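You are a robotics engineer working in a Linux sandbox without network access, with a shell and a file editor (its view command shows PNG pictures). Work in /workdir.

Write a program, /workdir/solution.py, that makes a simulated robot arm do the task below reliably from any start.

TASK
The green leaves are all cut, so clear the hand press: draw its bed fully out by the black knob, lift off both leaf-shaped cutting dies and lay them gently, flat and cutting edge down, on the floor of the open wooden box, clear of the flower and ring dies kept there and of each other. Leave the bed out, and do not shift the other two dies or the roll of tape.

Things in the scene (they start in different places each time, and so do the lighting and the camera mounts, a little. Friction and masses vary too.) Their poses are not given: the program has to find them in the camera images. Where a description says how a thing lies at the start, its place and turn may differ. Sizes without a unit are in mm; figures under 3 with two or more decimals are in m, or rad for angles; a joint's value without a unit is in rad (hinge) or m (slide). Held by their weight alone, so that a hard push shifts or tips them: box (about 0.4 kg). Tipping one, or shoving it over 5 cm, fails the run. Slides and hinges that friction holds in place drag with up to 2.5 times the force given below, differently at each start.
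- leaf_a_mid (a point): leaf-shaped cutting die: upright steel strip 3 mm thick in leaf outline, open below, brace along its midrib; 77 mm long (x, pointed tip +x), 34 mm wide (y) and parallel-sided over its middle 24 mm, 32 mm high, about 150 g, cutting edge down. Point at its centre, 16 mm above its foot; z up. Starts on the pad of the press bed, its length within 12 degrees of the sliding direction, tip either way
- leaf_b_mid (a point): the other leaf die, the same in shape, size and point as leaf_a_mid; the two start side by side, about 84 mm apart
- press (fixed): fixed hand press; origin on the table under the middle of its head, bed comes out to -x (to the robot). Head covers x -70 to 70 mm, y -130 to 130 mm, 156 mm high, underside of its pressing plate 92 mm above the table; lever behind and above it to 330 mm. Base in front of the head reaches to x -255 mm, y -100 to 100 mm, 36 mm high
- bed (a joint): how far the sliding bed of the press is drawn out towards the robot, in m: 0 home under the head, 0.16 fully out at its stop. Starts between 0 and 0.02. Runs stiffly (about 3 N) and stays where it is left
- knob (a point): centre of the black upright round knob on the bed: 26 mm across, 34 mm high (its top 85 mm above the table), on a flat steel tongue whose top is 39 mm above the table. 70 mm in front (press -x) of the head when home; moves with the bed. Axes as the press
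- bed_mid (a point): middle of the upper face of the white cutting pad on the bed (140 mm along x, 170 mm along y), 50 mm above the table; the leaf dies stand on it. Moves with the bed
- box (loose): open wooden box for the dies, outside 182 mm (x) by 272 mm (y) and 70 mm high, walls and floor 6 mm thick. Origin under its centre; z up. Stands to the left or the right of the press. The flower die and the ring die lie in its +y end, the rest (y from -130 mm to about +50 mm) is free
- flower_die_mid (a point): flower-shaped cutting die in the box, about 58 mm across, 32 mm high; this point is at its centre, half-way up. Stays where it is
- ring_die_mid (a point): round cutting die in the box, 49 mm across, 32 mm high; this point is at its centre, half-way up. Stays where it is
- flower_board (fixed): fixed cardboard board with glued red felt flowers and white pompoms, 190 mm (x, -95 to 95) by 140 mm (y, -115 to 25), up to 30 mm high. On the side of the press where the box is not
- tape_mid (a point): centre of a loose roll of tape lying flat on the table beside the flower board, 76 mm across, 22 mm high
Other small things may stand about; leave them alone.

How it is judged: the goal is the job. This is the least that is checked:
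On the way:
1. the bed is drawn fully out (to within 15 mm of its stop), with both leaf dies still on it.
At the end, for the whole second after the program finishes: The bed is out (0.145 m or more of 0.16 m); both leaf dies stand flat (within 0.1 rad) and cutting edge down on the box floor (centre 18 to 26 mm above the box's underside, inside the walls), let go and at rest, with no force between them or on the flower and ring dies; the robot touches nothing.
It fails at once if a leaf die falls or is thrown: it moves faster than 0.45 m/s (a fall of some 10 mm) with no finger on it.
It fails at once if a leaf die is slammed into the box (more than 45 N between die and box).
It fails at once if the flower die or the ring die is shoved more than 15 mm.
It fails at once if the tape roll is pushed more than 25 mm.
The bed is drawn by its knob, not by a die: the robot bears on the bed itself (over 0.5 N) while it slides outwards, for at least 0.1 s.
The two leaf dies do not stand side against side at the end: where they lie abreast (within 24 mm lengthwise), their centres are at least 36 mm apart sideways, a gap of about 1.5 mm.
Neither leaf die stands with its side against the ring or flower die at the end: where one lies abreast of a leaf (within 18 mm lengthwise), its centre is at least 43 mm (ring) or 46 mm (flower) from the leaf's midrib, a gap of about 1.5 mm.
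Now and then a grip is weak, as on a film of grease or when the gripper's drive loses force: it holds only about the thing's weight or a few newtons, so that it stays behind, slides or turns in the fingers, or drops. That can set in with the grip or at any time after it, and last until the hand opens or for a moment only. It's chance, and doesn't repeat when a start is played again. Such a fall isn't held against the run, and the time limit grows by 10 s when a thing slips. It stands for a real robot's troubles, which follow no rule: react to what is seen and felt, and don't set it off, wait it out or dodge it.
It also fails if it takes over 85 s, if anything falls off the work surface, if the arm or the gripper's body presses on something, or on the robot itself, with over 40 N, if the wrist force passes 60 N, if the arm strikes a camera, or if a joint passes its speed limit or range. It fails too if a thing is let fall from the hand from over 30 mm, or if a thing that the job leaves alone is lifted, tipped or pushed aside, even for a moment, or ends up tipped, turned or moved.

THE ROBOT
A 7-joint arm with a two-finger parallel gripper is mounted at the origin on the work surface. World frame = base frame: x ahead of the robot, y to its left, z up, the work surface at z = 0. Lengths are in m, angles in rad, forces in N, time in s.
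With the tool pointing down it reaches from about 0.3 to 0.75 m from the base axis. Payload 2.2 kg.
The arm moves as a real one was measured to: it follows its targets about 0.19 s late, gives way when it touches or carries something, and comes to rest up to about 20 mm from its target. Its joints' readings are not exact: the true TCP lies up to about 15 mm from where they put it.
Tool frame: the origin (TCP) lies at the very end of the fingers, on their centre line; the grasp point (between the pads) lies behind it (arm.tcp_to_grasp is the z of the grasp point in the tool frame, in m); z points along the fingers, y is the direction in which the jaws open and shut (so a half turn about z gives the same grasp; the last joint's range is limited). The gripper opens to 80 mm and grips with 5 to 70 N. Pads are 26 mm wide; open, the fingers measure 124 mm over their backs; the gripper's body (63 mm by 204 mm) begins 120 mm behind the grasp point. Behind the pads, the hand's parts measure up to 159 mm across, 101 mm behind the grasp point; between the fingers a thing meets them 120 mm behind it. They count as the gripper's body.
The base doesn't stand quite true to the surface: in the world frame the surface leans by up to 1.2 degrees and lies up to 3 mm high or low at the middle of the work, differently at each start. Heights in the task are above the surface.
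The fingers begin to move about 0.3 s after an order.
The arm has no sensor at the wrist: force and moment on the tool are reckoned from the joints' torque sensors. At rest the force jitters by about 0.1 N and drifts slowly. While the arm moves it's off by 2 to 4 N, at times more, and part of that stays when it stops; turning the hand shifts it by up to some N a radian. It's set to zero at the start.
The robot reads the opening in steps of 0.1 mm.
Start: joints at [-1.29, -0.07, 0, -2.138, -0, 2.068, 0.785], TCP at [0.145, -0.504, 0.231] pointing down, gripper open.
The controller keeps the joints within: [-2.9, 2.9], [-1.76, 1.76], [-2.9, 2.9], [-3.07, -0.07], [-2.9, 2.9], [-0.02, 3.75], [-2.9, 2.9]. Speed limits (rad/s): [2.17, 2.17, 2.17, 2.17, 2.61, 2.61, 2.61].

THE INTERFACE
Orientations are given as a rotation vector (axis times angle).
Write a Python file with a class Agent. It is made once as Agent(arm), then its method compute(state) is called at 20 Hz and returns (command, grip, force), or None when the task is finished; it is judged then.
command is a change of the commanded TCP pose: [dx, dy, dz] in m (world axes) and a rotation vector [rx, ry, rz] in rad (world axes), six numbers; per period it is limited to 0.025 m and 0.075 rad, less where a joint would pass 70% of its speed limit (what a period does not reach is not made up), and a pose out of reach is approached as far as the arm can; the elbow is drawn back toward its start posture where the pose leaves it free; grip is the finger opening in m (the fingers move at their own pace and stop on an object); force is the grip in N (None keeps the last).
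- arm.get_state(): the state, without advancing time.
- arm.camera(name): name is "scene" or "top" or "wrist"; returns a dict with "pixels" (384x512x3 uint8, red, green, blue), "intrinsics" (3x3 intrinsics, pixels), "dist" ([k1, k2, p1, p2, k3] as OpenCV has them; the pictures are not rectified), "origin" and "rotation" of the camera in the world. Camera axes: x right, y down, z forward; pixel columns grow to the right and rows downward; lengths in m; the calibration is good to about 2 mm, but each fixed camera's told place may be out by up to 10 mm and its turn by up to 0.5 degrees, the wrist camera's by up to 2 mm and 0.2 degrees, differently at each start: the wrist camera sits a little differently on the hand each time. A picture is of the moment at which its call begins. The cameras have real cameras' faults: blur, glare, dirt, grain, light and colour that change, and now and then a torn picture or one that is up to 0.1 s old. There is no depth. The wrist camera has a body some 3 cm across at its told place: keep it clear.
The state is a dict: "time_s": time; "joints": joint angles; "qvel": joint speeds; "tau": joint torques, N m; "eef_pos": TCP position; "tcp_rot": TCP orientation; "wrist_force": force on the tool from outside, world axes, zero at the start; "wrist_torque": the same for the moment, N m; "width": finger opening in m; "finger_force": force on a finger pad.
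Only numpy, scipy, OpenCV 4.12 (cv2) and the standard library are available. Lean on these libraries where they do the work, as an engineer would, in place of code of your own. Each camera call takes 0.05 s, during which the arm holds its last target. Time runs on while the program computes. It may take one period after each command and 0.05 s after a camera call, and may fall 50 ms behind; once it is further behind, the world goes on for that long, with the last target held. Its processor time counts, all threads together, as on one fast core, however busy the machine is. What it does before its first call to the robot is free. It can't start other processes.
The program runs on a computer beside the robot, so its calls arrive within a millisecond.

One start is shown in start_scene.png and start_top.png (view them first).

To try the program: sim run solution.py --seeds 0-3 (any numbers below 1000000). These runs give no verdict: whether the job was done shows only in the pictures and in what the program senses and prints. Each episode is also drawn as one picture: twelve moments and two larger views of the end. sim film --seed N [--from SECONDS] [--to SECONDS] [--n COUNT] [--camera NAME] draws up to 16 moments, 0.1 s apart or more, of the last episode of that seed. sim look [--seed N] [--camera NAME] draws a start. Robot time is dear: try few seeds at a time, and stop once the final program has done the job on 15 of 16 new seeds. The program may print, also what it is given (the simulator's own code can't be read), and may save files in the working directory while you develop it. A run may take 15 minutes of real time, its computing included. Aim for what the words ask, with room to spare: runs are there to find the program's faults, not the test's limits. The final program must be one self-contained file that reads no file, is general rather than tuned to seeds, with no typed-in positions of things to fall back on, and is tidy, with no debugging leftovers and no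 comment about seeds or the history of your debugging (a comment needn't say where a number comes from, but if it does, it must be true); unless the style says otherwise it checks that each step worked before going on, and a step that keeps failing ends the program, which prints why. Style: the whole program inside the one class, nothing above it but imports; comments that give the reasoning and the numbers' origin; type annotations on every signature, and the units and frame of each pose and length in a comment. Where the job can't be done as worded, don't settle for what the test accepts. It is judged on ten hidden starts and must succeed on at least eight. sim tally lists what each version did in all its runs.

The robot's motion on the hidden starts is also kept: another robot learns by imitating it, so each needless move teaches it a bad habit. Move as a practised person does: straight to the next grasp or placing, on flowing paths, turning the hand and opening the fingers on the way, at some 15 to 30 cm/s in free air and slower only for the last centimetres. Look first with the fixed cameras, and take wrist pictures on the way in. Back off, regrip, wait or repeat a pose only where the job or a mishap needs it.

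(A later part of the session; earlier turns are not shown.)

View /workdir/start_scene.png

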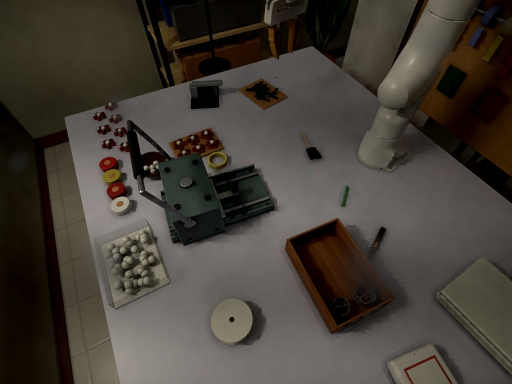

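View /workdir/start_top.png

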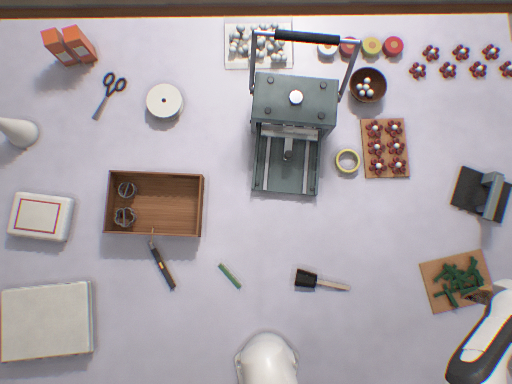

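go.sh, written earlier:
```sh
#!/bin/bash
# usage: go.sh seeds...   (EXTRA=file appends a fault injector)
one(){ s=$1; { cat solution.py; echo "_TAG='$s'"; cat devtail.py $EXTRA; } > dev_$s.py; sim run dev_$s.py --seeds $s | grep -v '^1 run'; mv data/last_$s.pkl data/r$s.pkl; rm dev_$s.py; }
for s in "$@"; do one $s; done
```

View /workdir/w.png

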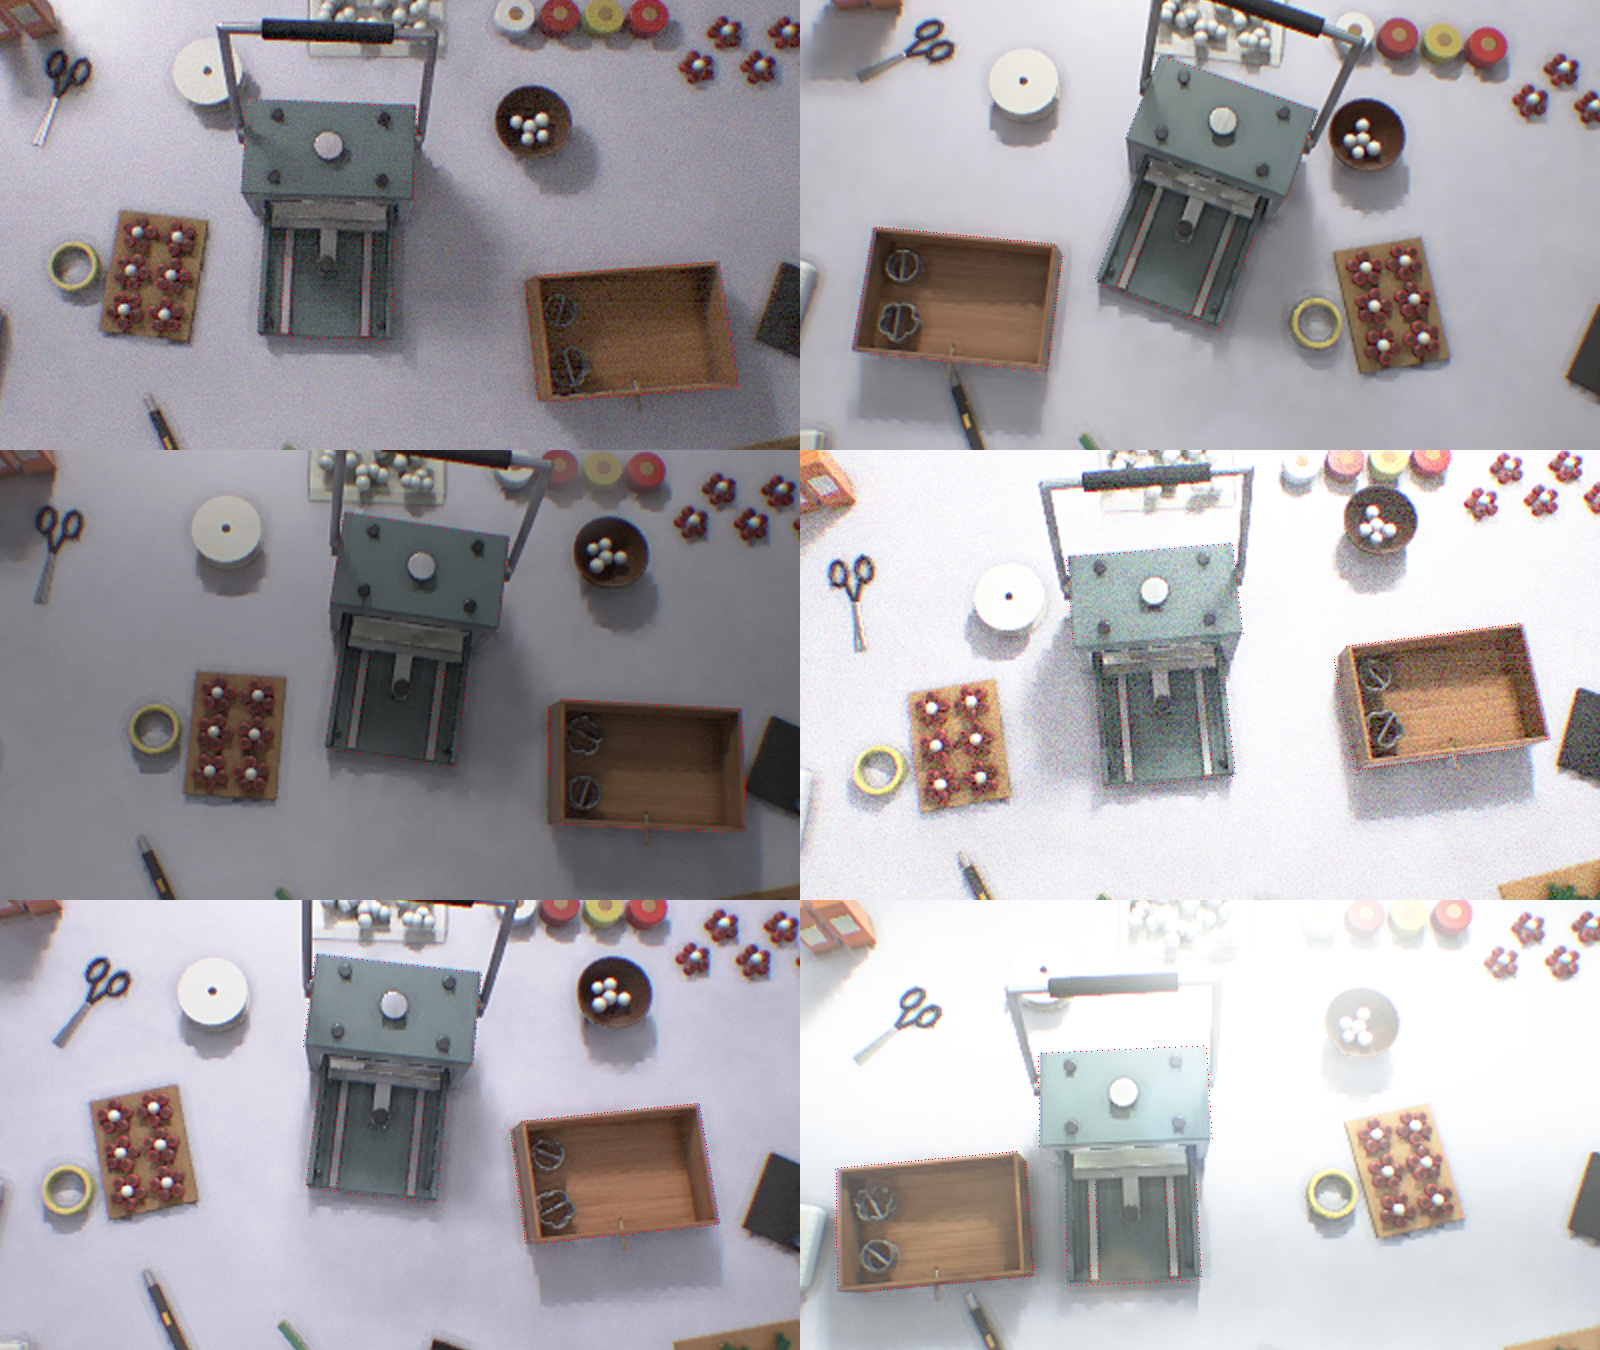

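```bash
cd /workdir; ./go.sh 0; python3 show.py 0 lf
```

View /workdir/w.png

```text
seed 0: ran (24.6 s)
  peaks (forces smoothed over 0.04 s; joint_speed as a share of its limit): {'wrist_N': 9.31, 'joint_speed': 0.35}
  printed:
    Done
seed 0 drawn, picture: /workdir/pics/film_17_0.png
0.00 [ 145.  -502.7  229.4] e [-0.  0.  0.] tr [-0.  0.  0.] F [0. 0. 0.] 80 80.5 0.0 _draw_bed/_approach
0.20 [ 145.  -502.7  229.4] e [ 0. -0.  0.] tr [ 0. -0.  0.] F [-0.1 -0.1 -0. ] 80 80.5 0.0 _draw_bed/_approach
0.35 [ 145.5 -501.3  228.1] e [1.7 1.4 0.8] tr [0.1 0.  0. ] F [-1.  -1.4  0.8] 80 80.5 0.0 _draw_bed/_approach
0.50 [ 150.9 -494.9  224.3] e [3.3 4.4 2.7] tr [0.1 0.1 0.1] F [-1.7 -2.3 -0.3] 80 80.0 0.0 _draw_bed/_approach
0.65 [ 162.6 -481.9  220.3] e [3.2 6.9 3.6] tr [0.2 0.2 0.1] F [-1.4 -1.5  0.2] 80 80.0 0.0 _draw_bed/_approach
0.80 [ 178.8 -462.4  216.5] e [3.  8.8 3.3] tr [0.2 0.2 0.1] F [-2.2 -0.2 -0.5] 80 80.0 0.0 _draw_bed/_approach
0.95 [ 198.2 -437.1  212. ] e [ 3.5 10.1  2.5] tr [0.1 0.2 0.1] F [-2.3 -1.8 -0.1] 80 80.0 0.0 _draw_bed/_approach
1.10 [ 221.8 -406.4  206.5] e [ 3.3 10.4  1.9] tr [0.1 0.2 0.1] F [-2.8 -1.2 -0.5] 80 80.0 0.0 _draw_bed/_approach
1.25 [ 248.2 -371.5  200. ] e [ 2.9 10.2  1.5] tr [0.1 0.2 0.1] F [-3.  -1.8  0.4] 80 80.0 0.0 _draw_bed/_approach
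1.40 [ 276.3 -333.4  192.9] e [2.8 9.5 1.2] tr [0.1 0.2 0.1] F [-3.8  0.8 -1.4] 80 80.0 0.0 _draw_bed/_approach
1.55 [ 305.1 -293.6  185.6] e [3.2 8.7 0.8] tr [0.1 0.2 0.1] F [-4.8 -0.7 -0.3] 80 80.0 0.0 _draw_bed/_approach
1.70 [ 333.8 -253.3  178.2] e [4.2 8.1 0.4] tr [0.1 0.2 0. ] F [-5.6 -0.9 -0.7] 80 80.0 0.0 _draw_bed/_approach
1.85 [ 360.7 -213.8  172.4] e [ 6.7  7.7 -1.5] tr [0.1 0.2 0. ] F [-4.6 -1.5 -0.8] 80 80.0 0.0 _draw_bed/_approach
2.00 [ 385.5 -176.3  167.1] e [10.   7.7 -3.6] tr [0.1 0.2 0. ] F [-5.4 -0.4 -1.4] 80 80.0 0.0 _draw_bed/_approach
2.15 [ 407.9 -140.3  159.5] e [13.8  6.7 -2.9] tr [ 0.1  0.2 -0. ] F [-6.8 -0.3 -2.2] 80 80.0 0.0 _draw_bed/_approach
2.30 [ 430.6 -106.8  153.3] e [14.6  4.5 -2.9] tr [ 0.2  0.2 -0. ] F [-7.9 -0.1 -0.4] 60 80.0 0.0 _draw_bed/_approach/_look_at_bed
2.50 [455.7 -72.7 146.7] e [15.5  5.2 -3.2] tr [ 0.3  0.2 -0.1] F [-7.2 -2.6 -1.9] 60 80.0 0.0 _draw_bed/_approach
2.70 [478.  -47.5 141.4] e [14.3  3.9 -2.8] tr [ 0.5  0.3 -0.2] F [-7.1 -1.8 -1.3] 60 64.2 0.0 _draw_bed/_approach
2.85 [491.7 -36.7 138.4] e [14.6  1.8 -2.2] tr [ 1.4  0.6 -0.4] F [-8.  -2.8 -0.6] 60 60.2 0.0 _draw_bed/_approach
3.05 [504.9 -31.1 135. ] e [ 9.1 -1.9 -0.3] tr [ 4.1  0.3 -0.6] F [-6.3 -1.3 -0.4] 60 60.0 0.0 _draw_bed/_approach
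3.20 [508.  -33.3 129.8] e [ 5.1 -1.4 -2.5] tr [ 6.4 -0.5 -0.6] F [-6.6 -1.6  0.3] 60 60.0 0.0 _draw_bed/_approach
3.35 [511.6 -35.7 118.7] e [ 1.5  0.9 -6. ] tr [ 7.4 -0.4 -0.6] F [-7.2 -2.   1.3] 60 60.0 0.0 _draw_bed/_approach
3.50 [514.8 -35.9 101.9] e [-1.7  1.3 -7.1] tr [ 7.1  0.1 -0.7] F [-8.2 -0.7  1.4] 60 60.0 0.0 _draw_bed/_approach
3.65 [515.6 -35.   82.5] e [-2.5  0.5 -5.5] tr [ 6.2  0.4 -0.9] F [-7.5 -1.7 -0.6] 0 60.0 0.0 _draw_bed/_close
3.80 [515.  -34.   66.7] e [-1.8 -0.5 -2.4] tr [ 5.5  0.3 -1.5] F [-7.2 -2.  -0.3] 0 60.0 0.0 _draw_bed/_close
3.95 [514.4 -33.5  59. ] e [-1.3 -1.   1.3] tr [ 4.9 -0.  -1.4] F [-7.7 -1.8 -0. ] 0 53.8 0.0 _draw_bed/_close
4.10 [514.9 -33.7  58.1] e [-1.7 -0.8  2.2] tr [ 4.4 -0.3 -0.6] F [-7.8 -1.3  0.5] 0 39.3 0.0 _draw_bed/_close
4.25 [515.8 -33.8  58. ] e [-2.6 -0.7  2.3] tr [ 4.4 -0.3 -0.6] F [-6.8  4.2  0.6] 0 24.4 7.6 _draw_bed/_close
4.40 [515.9 -33.5  58. ] e [-2.7 -1.   2.4] tr [ 4.4 -0.3 -0.6] F [-8.7 -0.9  1.3] 0 23.4 30.0 _draw_bed/_pull
4.55 [515.8 -33.5  58. ] e [-3.9 -0.6  2.4] tr [ 4.4 -0.3 -0.6] F [-7.5 -1.   1.7] 0 23.4 30.0 _draw_bed/_pull
4.70 [515.6 -33.3  57.9] e [-11.3   1.8   2.4] tr [ 4.4 -0.3 -0.6] F [-4.2 -2.   0.8] 0 23.4 30.0 _draw_bed/_pull
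4.85 [509.8 -31.2  57.9] e [-19.4   4.4   2.4] tr [ 4.4 -0.3 -0.6] F [-2.1 -3.3  0.5] 0 23.4 30.0 _draw_bed/_pull
5.00 [495.  -26.   57.9] e [-23.5   5.5   2.4] tr [ 4.4 -0.3 -0.6] F [-2.5 -3.5 -0.3] 0 23.4 30.0 _draw_bed/_pull
5.15 [474.2 -18.6  57.9] e [-25.    5.8   2.4] tr [ 4.4 -0.3 -0.6] F [-3.1 -4.3  0.4] 0 23.4 30.0 _draw_bed/_pull
5.30 [450.3 -10.3  57.8] e [-25.    5.5   2.4] tr [ 4.4 -0.3 -0.6] F [-1.6 -3.5 -0. ] 0 23.4 30.0 _draw_bed/_pull
5.45 [425.9  -1.7  57.8] e [-23.8   4.9   2.3] tr [ 4.4 -0.3 -0.6] F [-2.4 -3.8  0.3] 0 23.4 30.1 _draw_bed/_pull
5.60 [403.1   6.2  57.8] e [-21.8   4.    2.3] tr [ 4.4 -0.3 -0.6] F [-2.9 -2.1 -0.5] 0 23.4 30.1 _draw_bed/_pull
5.75 [384.   12.9  57.9] e [-19.1   2.9   2.3] tr [ 4.4 -0.3 -0.6] F [-2. -2. -1.] 0 23.4 30.1 _draw_bed/_pull
5.90 [370.2  17.7  57.9] e [-15.9   1.7   2.2] tr [ 4.4 -0.3 -0.6] F [-2.4 -0.8 -2.4] 0 23.4 30.1 _draw_bed/_pull
6.05 [364.9  19.6  58. ] e [-14.6   1.1   2.1] tr [ 4.4 -0.3 -0.6] F [-0.9  0.2 -1.5] 0 23.4 30.0 _draw_bed/_pull
6.20 [365.   19.6  58. ] e [-14.7   1.1   2.1] tr [ 4.4 -0.3 -0.6] F [ 0.1 -0.  -5.1] 56 23.4 30.0 _draw_bed/_release
6.35 [365.   19.6  58.1] e [-11.7   0.9   1.6] tr [ 4.4 -0.3 -0.6] F [-0.8  1.  -5.7] 56 23.4 30.0 _draw_bed/_release
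6.50 [365.2  19.1  58. ] e [-1.7  0.6  0.2] tr [ 4.4 -0.3 -0.6] F [-5.8 -1.2 -1.1] 56 29.7 0.0 _draw_bed/_release
6.65 [365.1  17.3  57.7] e [-0.2  2.4  0.3] tr [ 4.4 -0.3 -0.6] F [-6.2 -0.6 -1.1] 56 44.1 0.0 _draw_bed/_release
6.80 [365.   16.4  57.6] e [-0.1  3.2  0.4] tr [ 4.3  0.8 -0.5] F [-6.7 -0.  -1.2] 56 55.1 0.0 _draw_bed/_release
6.95 [366.   16.8  58.3] e [-1.1  2.8  2.4] tr [ 4.1  1.9 -0.3] F [-7.5 -0.4 -1.3] 56 56.0 0.0 _draw_bed/_release
7.10 [367.1  17.7  64.5] e [-2.2  1.9 11.2] tr [ 3.4  2.7 -0.1] F [-8.  -0.6 -3. ] 56 56.0 0.0 _draw_bed/_wait
7.25 [369.9  17.6  82.6] e [-4.6  1.7 15.5] tr [2.4 2.4 0.2] F [-6.7 -0.7 -3.9] 56 56.0 0.0 _draw_bed/_wait
7.40 [377.7  14.  106.9] e [-3.4 -1.7 12.1] tr [1.7 1.8 0.3] F [-7.4 -1.4 -1.6] 56 56.0 0.0 _draw_bed/_look_at_bed
7.60 [396.6   1.9 129.3] e [  4.3 -10.1   1.1] tr [1.3 1.2 0.3] F [-7.1  0.7 -1.5] 56 56.0 0.0 pproach/_look_at_leaf/_look_at_bed
7.80 [424.1 -22.1 135.7] e [ 10.8 -12.3  -5.4] tr [1.1 0.8 0.1] F [-7.8  0.7 -1.2] 56 56.0 0.0 _move_die/_approach
8.00 [455.9 -47.1 134. ] e [ 8.5 -8.1 -3.6] tr [ 1.2  0.2 -0.1] F [-7.4 -1.4  0.1] 56 56.0 0.0 _move_die/_approach
8.15 [471.7 -57.8 129.9] e [ 5.3 -4.9  0.4] tr [ 2.4 -1.1 -0.2] F [-6.7 -0.8 -0.2] 56 56.0 0.0 pproach/_look_at_leaf/_look_at_bed
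8.35 [480.2 -61.  124.7] e [-0.3 -2.1  1.4] tr [ 2.6 -2.   0. ] F [-7.2 -1.6  1.9] 56 56.0 0.0 _move_die/_approach
8.50 [477.4 -61.4 116. ] e [ 2.6 -2.  -2.5] tr [ 3.  -2.7 -0. ] F [-5.4 -0.6  1.7] 56 56.0 0.0 _move_die/_approach
8.65 [476.3 -62.  102.5] e [ 2.5 -1.2 -6.5] tr [ 4.1 -3.2 -0.2] F [-6.3 -1.1  1.4] 56 56.0 0.0 _move_die/_approach
8.80 [478.1 -62.6  85.1] e [-0.  -0.3 -6.5] tr [ 4.4 -3.4 -0.6] F [-5.4 -0.4  0.5] 0 56.0 0.0 _move_die/_close
8.95 [478.7 -62.9  69.1] e [-0.7 -0.1 -2.9] tr [ 4.2 -3.5 -1.3] F [-6.8 -1.1  0.4] 0 56.0 0.0 _move_die/_close
9.10 [478.8 -63.1  60.7] e [-0.8  0.1  1.4] tr [ 3.9 -3.5 -1.3] F [-7.1 -1.6  0.1] 0 49.8 0.0 _move_die/_close
9.25 [479.6 -63.3  59.5] e [-1.5  0.3  2.7] tr [ 3.9 -3.5 -1.3] F [-6.9 -0.1  0.9] 0 35.3 1.0 _move_die/_close
9.40 [479.9 -63.4  59.5] e [-1.8  0.4  2.7] tr [ 3.9 -3.5 -1.3] F [-7.5 -1.2  1.6] 0 32.8 20.0 _move_die/_wait
9.55 [479.9 -63.4  59.5] e [-1.9  0.5  4.6] tr [ 3.9 -3.5 -1.3] F [-7.1 -1.3 -0.6] 0 32.8 20.0 _move_die/_wait
9.70 [481.5 -63.7  62.4] e [-3.4  0.8 12.8] tr [ 3.5 -3.4 -1.1] F [-7.3 -2.  -3.1] 0 32.8 20.0 _move_die/_approach
9.85 [483.4 -64.2  73.4] e [-5.4  1.3 18. ] tr [ 2.  -2.8 -0.4] F [-5.7 -1.5 -3. ] 0 32.8 20.0 _move_die/_approach
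10.00 [482.7 -66.9  89.8] e [-5.2 -0.7 16. ] tr [ 1.2 -2.1  0.1] F [-6.5 -1.3 -2.7] 0 32.8 20.0 _move_die/_approach
10.15 [480.3 -77.6 102. ] e [-4.7 -4.9  9.9] tr [ 0.8 -1.7  0.3] F [-4.9  2.2 -1.3] 0 32.8 20.0 _move_die/_approach
10.30 [ 476.  -100.3  105.1] e [-3.3 -6.7  6.8] tr [ 0.5 -1.3  0.3] F [-4.6  0.6 -2.2] 0 32.8 20.0 _move_die/_approach
10.45 [ 469.2 -132.8  106.3] e [-0.4 -6.9  5.6] tr [ 0.4 -1.   0.3] F [-6.1  2.1 -3. ] 0 32.8 20.0 _move_die/_approach
10.60 [ 462.3 -171.6  108.5] e [ 1.7 -7.1  3.4] tr [ 0.3 -0.8  0.2] F [-6.1  0.3 -1.9] 0 32.8 20.0 _move_die/_approach
10.75 [ 455.6 -214.8  109.9] e [ 3.2 -7.2  2. ] tr [ 0.2 -0.6  0.2] F [-7.2 -0.  -1.7] 0 32.8 20.0 _move_die/_approach
10.90 [ 448.5 -260.4  110.5] e [ 4.8 -6.9  1.4] tr [ 0.2 -0.5  0.1] F [-6.5 -0.  -2.7] 0 32.8 20.0 _move_die/_approach
11.05 [ 442.1 -304.7  110.7] e [ 5.8 -7.1  1.2] tr [ 0.2 -0.4  0.1] F [-6.6 -0.9 -2.9] 0 32.8 20.0 _move_die/_approach
11.20 [ 436.6 -346.1  110.7] e [ 6.4 -7.2  1.2] tr [ 0.2 -0.4  0.1] F [-8.4 -0.8 -3.8] 0 32.8 20.0 _move_die/_approach/_look_at_box
11.40 [ 430.9 -391.4  109.8] e [ 6.4 -8.5  2.1] tr [ 0.2 -0.4  0.1] F [-8.2 -0.9 -2.9] 0 32.8 20.0 _move_die/_approach
11.60 [ 426.4 -428.4  109.3] e [ 5.9 -5.6  2.6] tr [ 0.4 -0.5  0.2] F [-8.  -1.7 -1.8] 0 32.8 20.0 _move_die/_approach
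11.75 [ 422.8 -447.2  108.2] e [ 5.7 -3.1  3.7] tr [ 1.1 -0.9  0.6] F [-7.2 -2.5 -2.3] 0 32.8 20.0 _move_die/_approach
11.95 [ 420.4 -459.6  106.7] e [5.5 1.9 3.4] tr [ 2.6 -0.5  0.9] F [-6.1 -1.8 -2.3] 0 32.8 20.0 _move_die/_approach
12.10 [ 420.  -460.4  100.4] e [ 4.3 -0.6 -0.7] tr [ 4.2 -0.4  0.7] F [-6.8 -3.1 -0.9] 0 32.8 20.0 _move_die/_approach
12.25 [ 418.7 -456.8   85.5] e [ 5.2 -4.1 -3.8] tr [ 6.  -1.5  0.5] F [-8.3 -1.8 -0.6] 0 32.8 20.0 _move_die/_approach
12.40 [ 420.4 -456.5   64.6] e [ 3.3 -4.  -4.5] tr [ 7.5 -3.1  0.2] F [-9.4 -2.1 -0.8] 0 32.8 20.0 _move_die/_approach
12.55 [ 422.3 -458.1   42.2] e [ 1.4 -2.4 -2.2] tr [ 8.3 -4.2  0. ] F [-7.2 -2.  -0.8] 0 32.8 20.0 _move_die/_approach
12.70 [ 423.2 -459.6   23.9] e [ 0.5 -0.8  1.2] tr [ 8.4 -4.4  0. ] F [-7.6 -2.3 -1.8] 0 32.8 20.0 _move_die/_set_down/_wait
12.85 [ 423.5 -460.3   14.2] e [ 0.2 -0.1  4.3] tr [ 8.4 -4.4  0. ] F [-7.  -1.9 -1.4] 0 32.8 20.0 _move_die/_set_down
13.00 [ 424.2 -460.5   12.9] e [-0.6  0.1  4. ] tr [ 8.4 -4.4  0. ] F [-7.2 -2.5 -0.4] 0 32.8 20.0 _move_die/_set_down
13.15 [ 425.1 -460.6   12.9] e [-1.4  0.2  0.8] tr [ 8.4 -4.4  0. ] F [-7.4 -2.3  0.2] 0 32.8 20.0 _move_die/_set_down
13.30 [ 425.7 -460.8   12.6] e [-2.   0.4 -9.1] tr [ 8.4 -4.4  0. ] F [-8.4 -2.4  2.9] 50 32.8 20.0 _move_die/_release
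13.45 [ 426.3 -461.2   12.4] e [-2.7  0.8 -9. ] tr [ 8.4 -4.4  0. ] F [-9.5 -1.7  4.7] 50 32.8 20.0 _move_die/_release
13.60 [ 427.  -461.5   12.8] e [-2.4  0.9 -5.2] tr [ 8.4 -4.4  0. ] F [-9.2 -2.4  1.4] 50 32.8 20.0 _move_die/_release
13.75 [ 428.7 -460.7   13.1] e [-3.  -0.1 -0.6] tr [ 8.  -4.5 -0.1] F [-8.1 -3.  -0.5] 50 43.6 0.0 _move_die/_release
13.90 [ 429.9 -459.8   13.2] e [-4.2 -1.  -0.7] tr [ 6.5 -4.7 -0.2] F [-8.7 -2.7 -0.4] 50 49.7 0.0 _move_die/_release
14.05 [ 431.3 -461.5   14.9] e [-5.6  0.7  4.2] tr [ 4.7 -4.8 -0.1] F [-8.7 -1.6 -1.5] 50 50.0 0.0 _move_die/_release
14.20 [ 434.1 -466.    24.8] e [-8.4  5.2 13.6] tr [ 1.9 -3.4  0.1] F [-8.4 -2.5 -2.9] 50 50.0 0.0 _move_die/_release
14.35 [ 434.5 -467.1   48.1] e [-8.8  6.3 16.9] tr [-0.8 -1.3  0.2] F [-7.8 -2.8 -3. ] 56 50.0 0.0 _move_die/_approach
14.50 [ 432.9 -465.2   78.1] e [-6.9  6.1 13. ] tr [-1.6 -0.4  0.4] F [-8.1 -3.2 -0.9] 56 50.0 0.0 _move_die/_approach
14.65 [ 433.6 -459.   102.8] e [-5.8  9.9  6.2] tr [-1.4 -0.   0.6] F [-8.1 -4.5 -2.1] 56 54.7 0.0 _move_die/_approach
14.80 [ 437.3 -443.1  112.3] e [-6.  12.9  1.5] tr [-1.1  0.1  0.5] F [-8.1 -5.  -0.4] 56 56.0 0.0 _move_die/_approach
14.95 [ 440.9 -414.1  110.4] e [-4.8 10.9  3.4] tr [-0.9  0.2  0.4] F [-8.2 -4.4 -0.9] 56 56.0 0.0 _move_die/_approach
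15.10 [ 447.3 -378.5  108. ] e [-5.   9.1  5.8] tr [-0.7  0.2  0.3] F [-9.1 -4.1  0.3] 56 56.0 0.0 _move_die/_approach
15.25 [ 455.8 -338.3  107.7] e [-6.2  8.7  6.1] tr [-0.5  0.2  0.3] F [-7.9 -4.6 -0.4] 56 56.0 0.0 _move_die/_approach
15.40 [ 464.2 -293.6  108.3] e [-6.7  7.7  5.6] tr [-0.4  0.2  0.2] F [-8.6 -4.7 -1.2] 56 56.0 0.0 _move_die/_approach
15.55 [ 472.2 -245.8  108.9] e [-6.2  6.2  4.9] tr [-0.3  0.2  0.2] F [-8.5 -5.2 -1.4] 56 56.0 0.0 _move_die/_approach
15.70 [ 479.5 -197.3  109.5] e [-5.   4.6  4.4] tr [-0.3  0.2  0.2] F [-6.6 -2.5  0.2] 56 56.0 0.0 _move_die/_approach
15.85 [ 486.2 -150.3  109.9] e [-3.3  3.5  3.9] tr [-0.2  0.1  0.1] F [-9.4 -3.7 -0.3] 56 56.0 0.0 _move_die/_approach
16.00 [ 492.3 -106.5  110.3] e [-1.6  2.6  3.5] tr [-0.2  0.1  0.1] F [-8.3 -2.7  0. ] 56 56.0 0.0 _move_die/_approach
16.20 [499.3 -55.9 110.8] e [0.5 1.9 3.1] tr [-0.1  0.1  0.1] F [-7.3 -3.  -0.8] 56 56.0 0.0 _move_die/_approach
16.35 [502.  -28.  110.9] e [3.3 4.1 2.9] tr [-0.   0.2  0.2] F [-9.6 -4.1  0.7] 56 56.0 0.0 _move_die/_approach
16.55 [503.4   0.6 111.1] e [6.5 1.4 2.7] tr [0.6 0.3 0.4] F [-6.7 -1.9 -0.9] 56 56.0 0.0 _move_die/_approach
16.70 [503.9   9.9 111.6] e [7.3 0.5 2.3] tr [2.7 0.5 0.9] F [-8.1 -2.  -1.1] 56 56.0 0.0 pproach/_look_at_leaf/_look_at_bed
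16.90 [506.3  13.4 110.9] e [ 5.5 -0.4 -4.1] tr [4.9 0.4 0.6] F [-7.6 -2.9 -0.3] 56 56.0 0.0 _move_die/_approach
17.05 [510.2  14.1 102.2] e [ 1.8 -0.5 -8.6] tr [6.  0.2 0.1] F [-7.5 -2.   1.8] 56 56.0 0.0 _move_die/_approach
17.20 [512.4  14.6  85.8] e [-0.4 -0.2 -7.7] tr [ 6.1  0.1 -0.5] F [-7.7 -2.1  0.3] 0 56.0 0.0 _move_die/_close
17.35 [512.9  14.7  70. ] e [-0.8  0.2 -3.7] tr [ 5.8  0.2 -1.5] F [-7.4 -3.  -0.1] 0 56.0 0.0 _move_die/_close
17.50 [512.8  14.9  61.4] e [-0.7  0.   1.1] tr [ 5.5  0.2 -1.6] F [-8.  -4.6 -0.7] 0 49.8 0.0 _move_die/_close
17.65 [513.3  15.2  60.1] e [-1.2 -0.2  2.4] tr [ 5.5  0.2 -1.6] F [-8.6 -3.5 -1.2] 0 35.3 0.7 _move_die/_close
17.80 [513.6  15.3  60. ] e [-1.4 -0.4  2.5] tr [ 5.5  0.2 -1.6] F [-9.6 -4.2  1.3] 0 32.8 20.1 _move_die/_wait
17.95 [513.7  15.3  60.2] e [-1.6 -0.4  4.3] tr [ 5.5  0.2 -1.6] F [-8.9 -4.  -2.1] 0 32.8 20.1 _move_die/_wait
18.10 [515.1  14.9  62.7] e [-2.9  0.  12.5] tr [ 5.1  0.2 -1.4] F [-8.8 -3.6 -3.9] 0 32.8 20.1 _move_die/_approach
18.25 [518.1  13.7  73.5] e [-6.   1.3 17.5] tr [ 3.4  0.4 -0.6] F [-8.8 -3.2 -5. ] 0 32.8 20.1 _move_die/_approach
18.40 [518.    9.1  89.4] e [-6.8  1.4 15.5] tr [2.3 0.4 0. ] F [-7.2 -2.5 -3.3] 0 32.8 20.1 _move_die/_approach
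18.55 [516.2  -3.3 101.8] e [-7.8 -0.5  9. ] tr [1.5 0.3 0.2] F [-7.3 -0.7 -0.9] 0 32.8 20.1 _move_die/_approach
18.70 [513.1 -24.5 105.4] e [-9.4 -2.9  5.4] tr [1.  0.2 0.2] F [-7.4 -0.2 -2.1] 0 32.8 20.1 _move_die/_approach
18.85 [506.3 -56.  103.8] e [-8.7 -2.9  7.1] tr [0.7 0.1 0.2] F [-7.  -0.7 -2.5] 0 32.8 20.1 _move_die/_approach
19.00 [497.7 -95.5 102.6] e [-7.7 -1.5  8.2] tr [0.5 0.1 0.2] F [-7.3 -1.8 -2.5] 0 32.8 20.1 _move_die/_approach
19.15 [ 487.3 -138.8  102.6] e [-5.7 -0.7  8.2] tr [0.3 0.  0.2] F [-6.6 -1.1 -2.2] 0 32.8 20.1 _move_die/_approach
19.30 [ 473.7 -182.8  103.4] e [-0.9 -1.7  7.4] tr [0.2 0.  0.2] F [-8.4 -0.8 -3.2] 0 32.8 20.1 _move_die/_approach
19.45 [ 461.2 -226.2  107.1] e [ 2.6 -3.3  3.8] tr [0.2 0.  0.2] F [-7.2 -0.9 -2.1] 0 32.8 20.1 _move_die/_approach
19.60 [ 450.9 -267.8  109.8] e [ 4.4 -4.7  1. ] tr [ 0.1 -0.   0.1] F [-6.6  0.  -1.9] 0 32.8 20.1 _move_die/_approach
19.80 [ 440.4 -316.5  110. ] e [ 5.  -6.2  0.8] tr [ 0.2 -0.1  0.1] F [-7.7 -1.7 -1.6] 0 32.8 20.1 _move_die/_approach
19.95 [ 435.  -345.8  109.2] e [ 4.6 -6.8  1.6] tr [ 0.3 -0.3  0.1] F [-8.3 -1.9 -1.5] 0 32.8 20.1 _move_die/_approach/_look_at_box
20.15 [ 430.5 -375.1  108.2] e [ 5.1 -3.3  2.7] tr [ 0.8 -0.6  0.4] F [-7.8 -0.8 -1.5] 0 32.8 20.1 _move_die/_approach
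20.35 [ 430.4 -387.8  106.4] e [4.3 1.2 2.7] tr [ 2.4 -0.8  0.7] F [-8.2 -2.4 -1.6] 0 32.8 20.1 _move_die/_approach
20.50 [ 430.4 -387.3  100.2] e [ 4.3  1.7 -1.6] tr [3.9 0.  0.6] F [-7.  -3.7 -0.6] 0 32.8 20.1 _move_die/_approach
20.65 [ 429.3 -382.3   85.7] e [ 4.5 -2.7 -4.9] tr [ 5.4 -0.5  0.3] F [-6.6 -3.  -0.9] 0 32.8 20.1 _move_die/_approach
20.80 [ 430.8 -382.3   65.4] e [ 1.1 -2.3 -6.2] tr [ 6.2 -1.4  0.1] F [-8.3 -2.3  0.2] 0 32.8 20.1 _move_die/_approach
20.95 [ 431.8 -384.1   42.9] e [-0.4 -0.3 -3.9] tr [ 6.1 -1.8 -0.2] F [-8.5 -2.6 -1.5] 0 32.8 20.1 _move_die/_approach
21.10 [ 431.8 -385.3   24.6] e [-0.4  1.  -0.2] tr [ 6.1 -1.7 -0.2] F [-8.1 -2.8 -0.9] 0 32.8 20.1 _move_die/_set_down/_wait
21.25 [ 431.7 -385.6   15.1] e [-0.3  1.2  3.1] tr [ 6.1 -1.7 -0.2] F [-8.3 -2.7  0. ] 0 32.8 20.1 _move_die/_set_down
21.40 [ 432.4 -385.5   13.6] e [-1.   1.2  3. ] tr [ 6.1 -1.7 -0.2] F [-8.7 -2.1  0.6] 0 32.8 20.1 _move_die/_set_down
21.55 [ 433.3 -385.5   13.2] e [-1.9  1.1  0.2] tr [ 6.1 -1.7 -0.2] F [-8.9 -1.8 -0. ] 0 32.8 20.1 _move_die/_set_down
21.70 [ 434.  -385.7   12.4] e [-2.6  1.3 -7.4] tr [ 6.1 -1.7 -0.2] F [-9.5 -1.5  3.5] 50 32.8 20.1 _move_die/_release
21.85 [ 434.3 -385.9   12.3] e [-2.8  1.5 -7.1] tr [ 6.1 -1.7 -0.2] F [-9.4 -1.1  4.3] 50 32.8 20.1 _move_die/_release
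22.00 [ 434.5 -386.    12.4] e [-1.5  0.8 -2.3] tr [ 6.1 -1.7 -0.2] F [-8.7 -2.   0.5] 50 35.0 0.0 _move_die/_release
22.15 [ 435.3 -385.    12.3] e [-1.6 -0.5  0. ] tr [ 5.7 -1.8 -0.2] F [-8.8 -2.   0.1] 50 47.6 0.0 _move_die/_release
22.30 [ 435.8 -384.4   12.3] e [-2.1 -1.   0.6] tr [ 5.  -2.2 -0.2] F [-9.  -2.  -0.2] 50 49.9 0.0 _move_die/_release
22.45 [ 437.8 -386.    15.5] e [-4.   0.5  8.6] tr [ 3.8 -2.3  0. ] F [-8.6 -1.1 -1.9] 50 50.0 0.0 _move_die/_release
22.60 [ 441.5 -388.9   30.6] e [-7.8  3.4 16. ] tr [ 1.3 -1.3  0.1] F [-8.6 -2.7 -3. ] 56 50.0 0.0 _wait_still/_wait
22.75 [ 442.2 -389.2   57.7] e [-8.4  3.7 16.2] tr [-1.7  0.1  0.3] F [-7.2 -2.7 -3.2] 56 50.0 0.0 _wait_still/_wait
22.90 [ 440.3 -388.1   86.8] e [-6.5  2.6 11.1] tr [-4.5  1.3  0.6] F [-7.6 -1.7 -0.9] 56 50.0 0.0 _wait_still/_wait
23.05 [ 437.  -386.4  106.4] e [-3.3  0.9  5.1] tr [-6.1  1.8  2.3] F [-8.5 -4.5 -0.1] 56 55.5 0.0 _wait_still/_wait
0 0.00 _find_furniture [ 645.   -74.4    0.     0.     0.  -338.7] 0.75 trav 10
0 0.00 _find_furniture [ 438.2 -381.4   -0.1   -0.    -0.  -101.5] 0.96 trav 10
1 2.30 _look_at_bed [ 647.7  -75.5   -4.8   -0.8   -1.4 -319.9] 0.82 trav 10
2 2.60 _look_at_bed [ 645.7  -79.7    3.6    0.9   -1.5 -326.5] 0.94 trav 10
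3 2.95 _look_at_bed [ 645.8  -79.5    5.5   -0.3   -1.3 -327. ] 0.95 trav 10
4 7.40 _look_at_bed [ 500.4  -26.6    7.7   -0.5   -1.7 -321.1] 0.64 trav 160
4 7.40 _find_leaves [ 479.8  -60.8   57.7   -0.5   -1.7 -519.8] 0.75 trav 158
4 7.40 _find_leaves [ 512.8   17.2   57.7   -0.5   -1.7 -215.5] 0.75 trav 158
5 7.60 _look_at_bed [ 500.   -28.     7.7    0.2   -2.  -321.6] 0.74 trav 158
5 7.60 _look_at_leaf [ 480.   -62.3   57.6   -0.5   -1.7 -530.3] 0.68 trav 159
6 7.90 _look_at_bed [ 499.5  -28.8    6.4    0.1   -2.8 -321.5] 0.86 trav 159
6 7.90 _look_at_leaf [ 480.3  -63.6   56.3   -0.5   -1.7 -535.5] 0.69 trav 160
7 8.15 _look_at_bed [ 504.4  -31.4    6.3    1.3   -3.7 -322.9] 0.77 trav 160
7 8.15 _look_at_leaf [ 478.1  -63.    56.1   -0.5   -1.7 -524.9] 0.65 trav 155
8 11.20 _look_at_box [ 435.1 -386.9    0.5    5.4   -0.2 -113.4] 0.70 trav 155
9 11.50 _look_at_box [ 432.3 -393.8   -0.4    5.1    0.6 -121.5] 0.73 trav 155
10 11.80 _look_at_box [ 431.8 -392.8   -1.2    5.6    1.  -120.2] 0.76 trav 155
11 16.10 _look_at_bed [ 504.1  -34.8    7.7   -1.     0.7 -323.3] 0.72 trav 155
11 16.10 _look_at_leaf [ 511.5   11.9   57.6   -0.5   -1.7 -265.7] 0.44 trav 155
12 16.40 _look_at_bed [ 504.9  -31.5    7.6   -1.9    2.1 -325.4] 0.84 trav 155
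12 16.40 _look_at_leaf [ 512.    13.5   57.5   -0.6   -1.7 -196.2] 0.61 trav 155
13 16.70 _look_at_bed [ 505.1  -30.2    6.6   -1.4    1.2 -325.9] 0.82 trav 155
13 16.70 _look_at_leaf [ 512.1   14.9   56.5   -0.6   -1.7 -223.6] 0.77 trav 155
14 19.65 _look_at_box [ 434.2 -391.    -1.6    6.7    0.7 -124.7] 0.73 trav 155
15 19.95 _look_at_box [ 434.2 -389.1   -1.     8.2    1.4 -117.4] 0.72 trav 155
16 20.25 _look_at_box [ 431.1 -388.2   -1.9    6.4   -1.3  -94.5] 0.87 trav 155
slow [(0.0, 0.225), (2.3, 0.084), (7.55, 0.092), (7.6, 0.134), (11.2, 0.072), (16.2, 0.061)]
```

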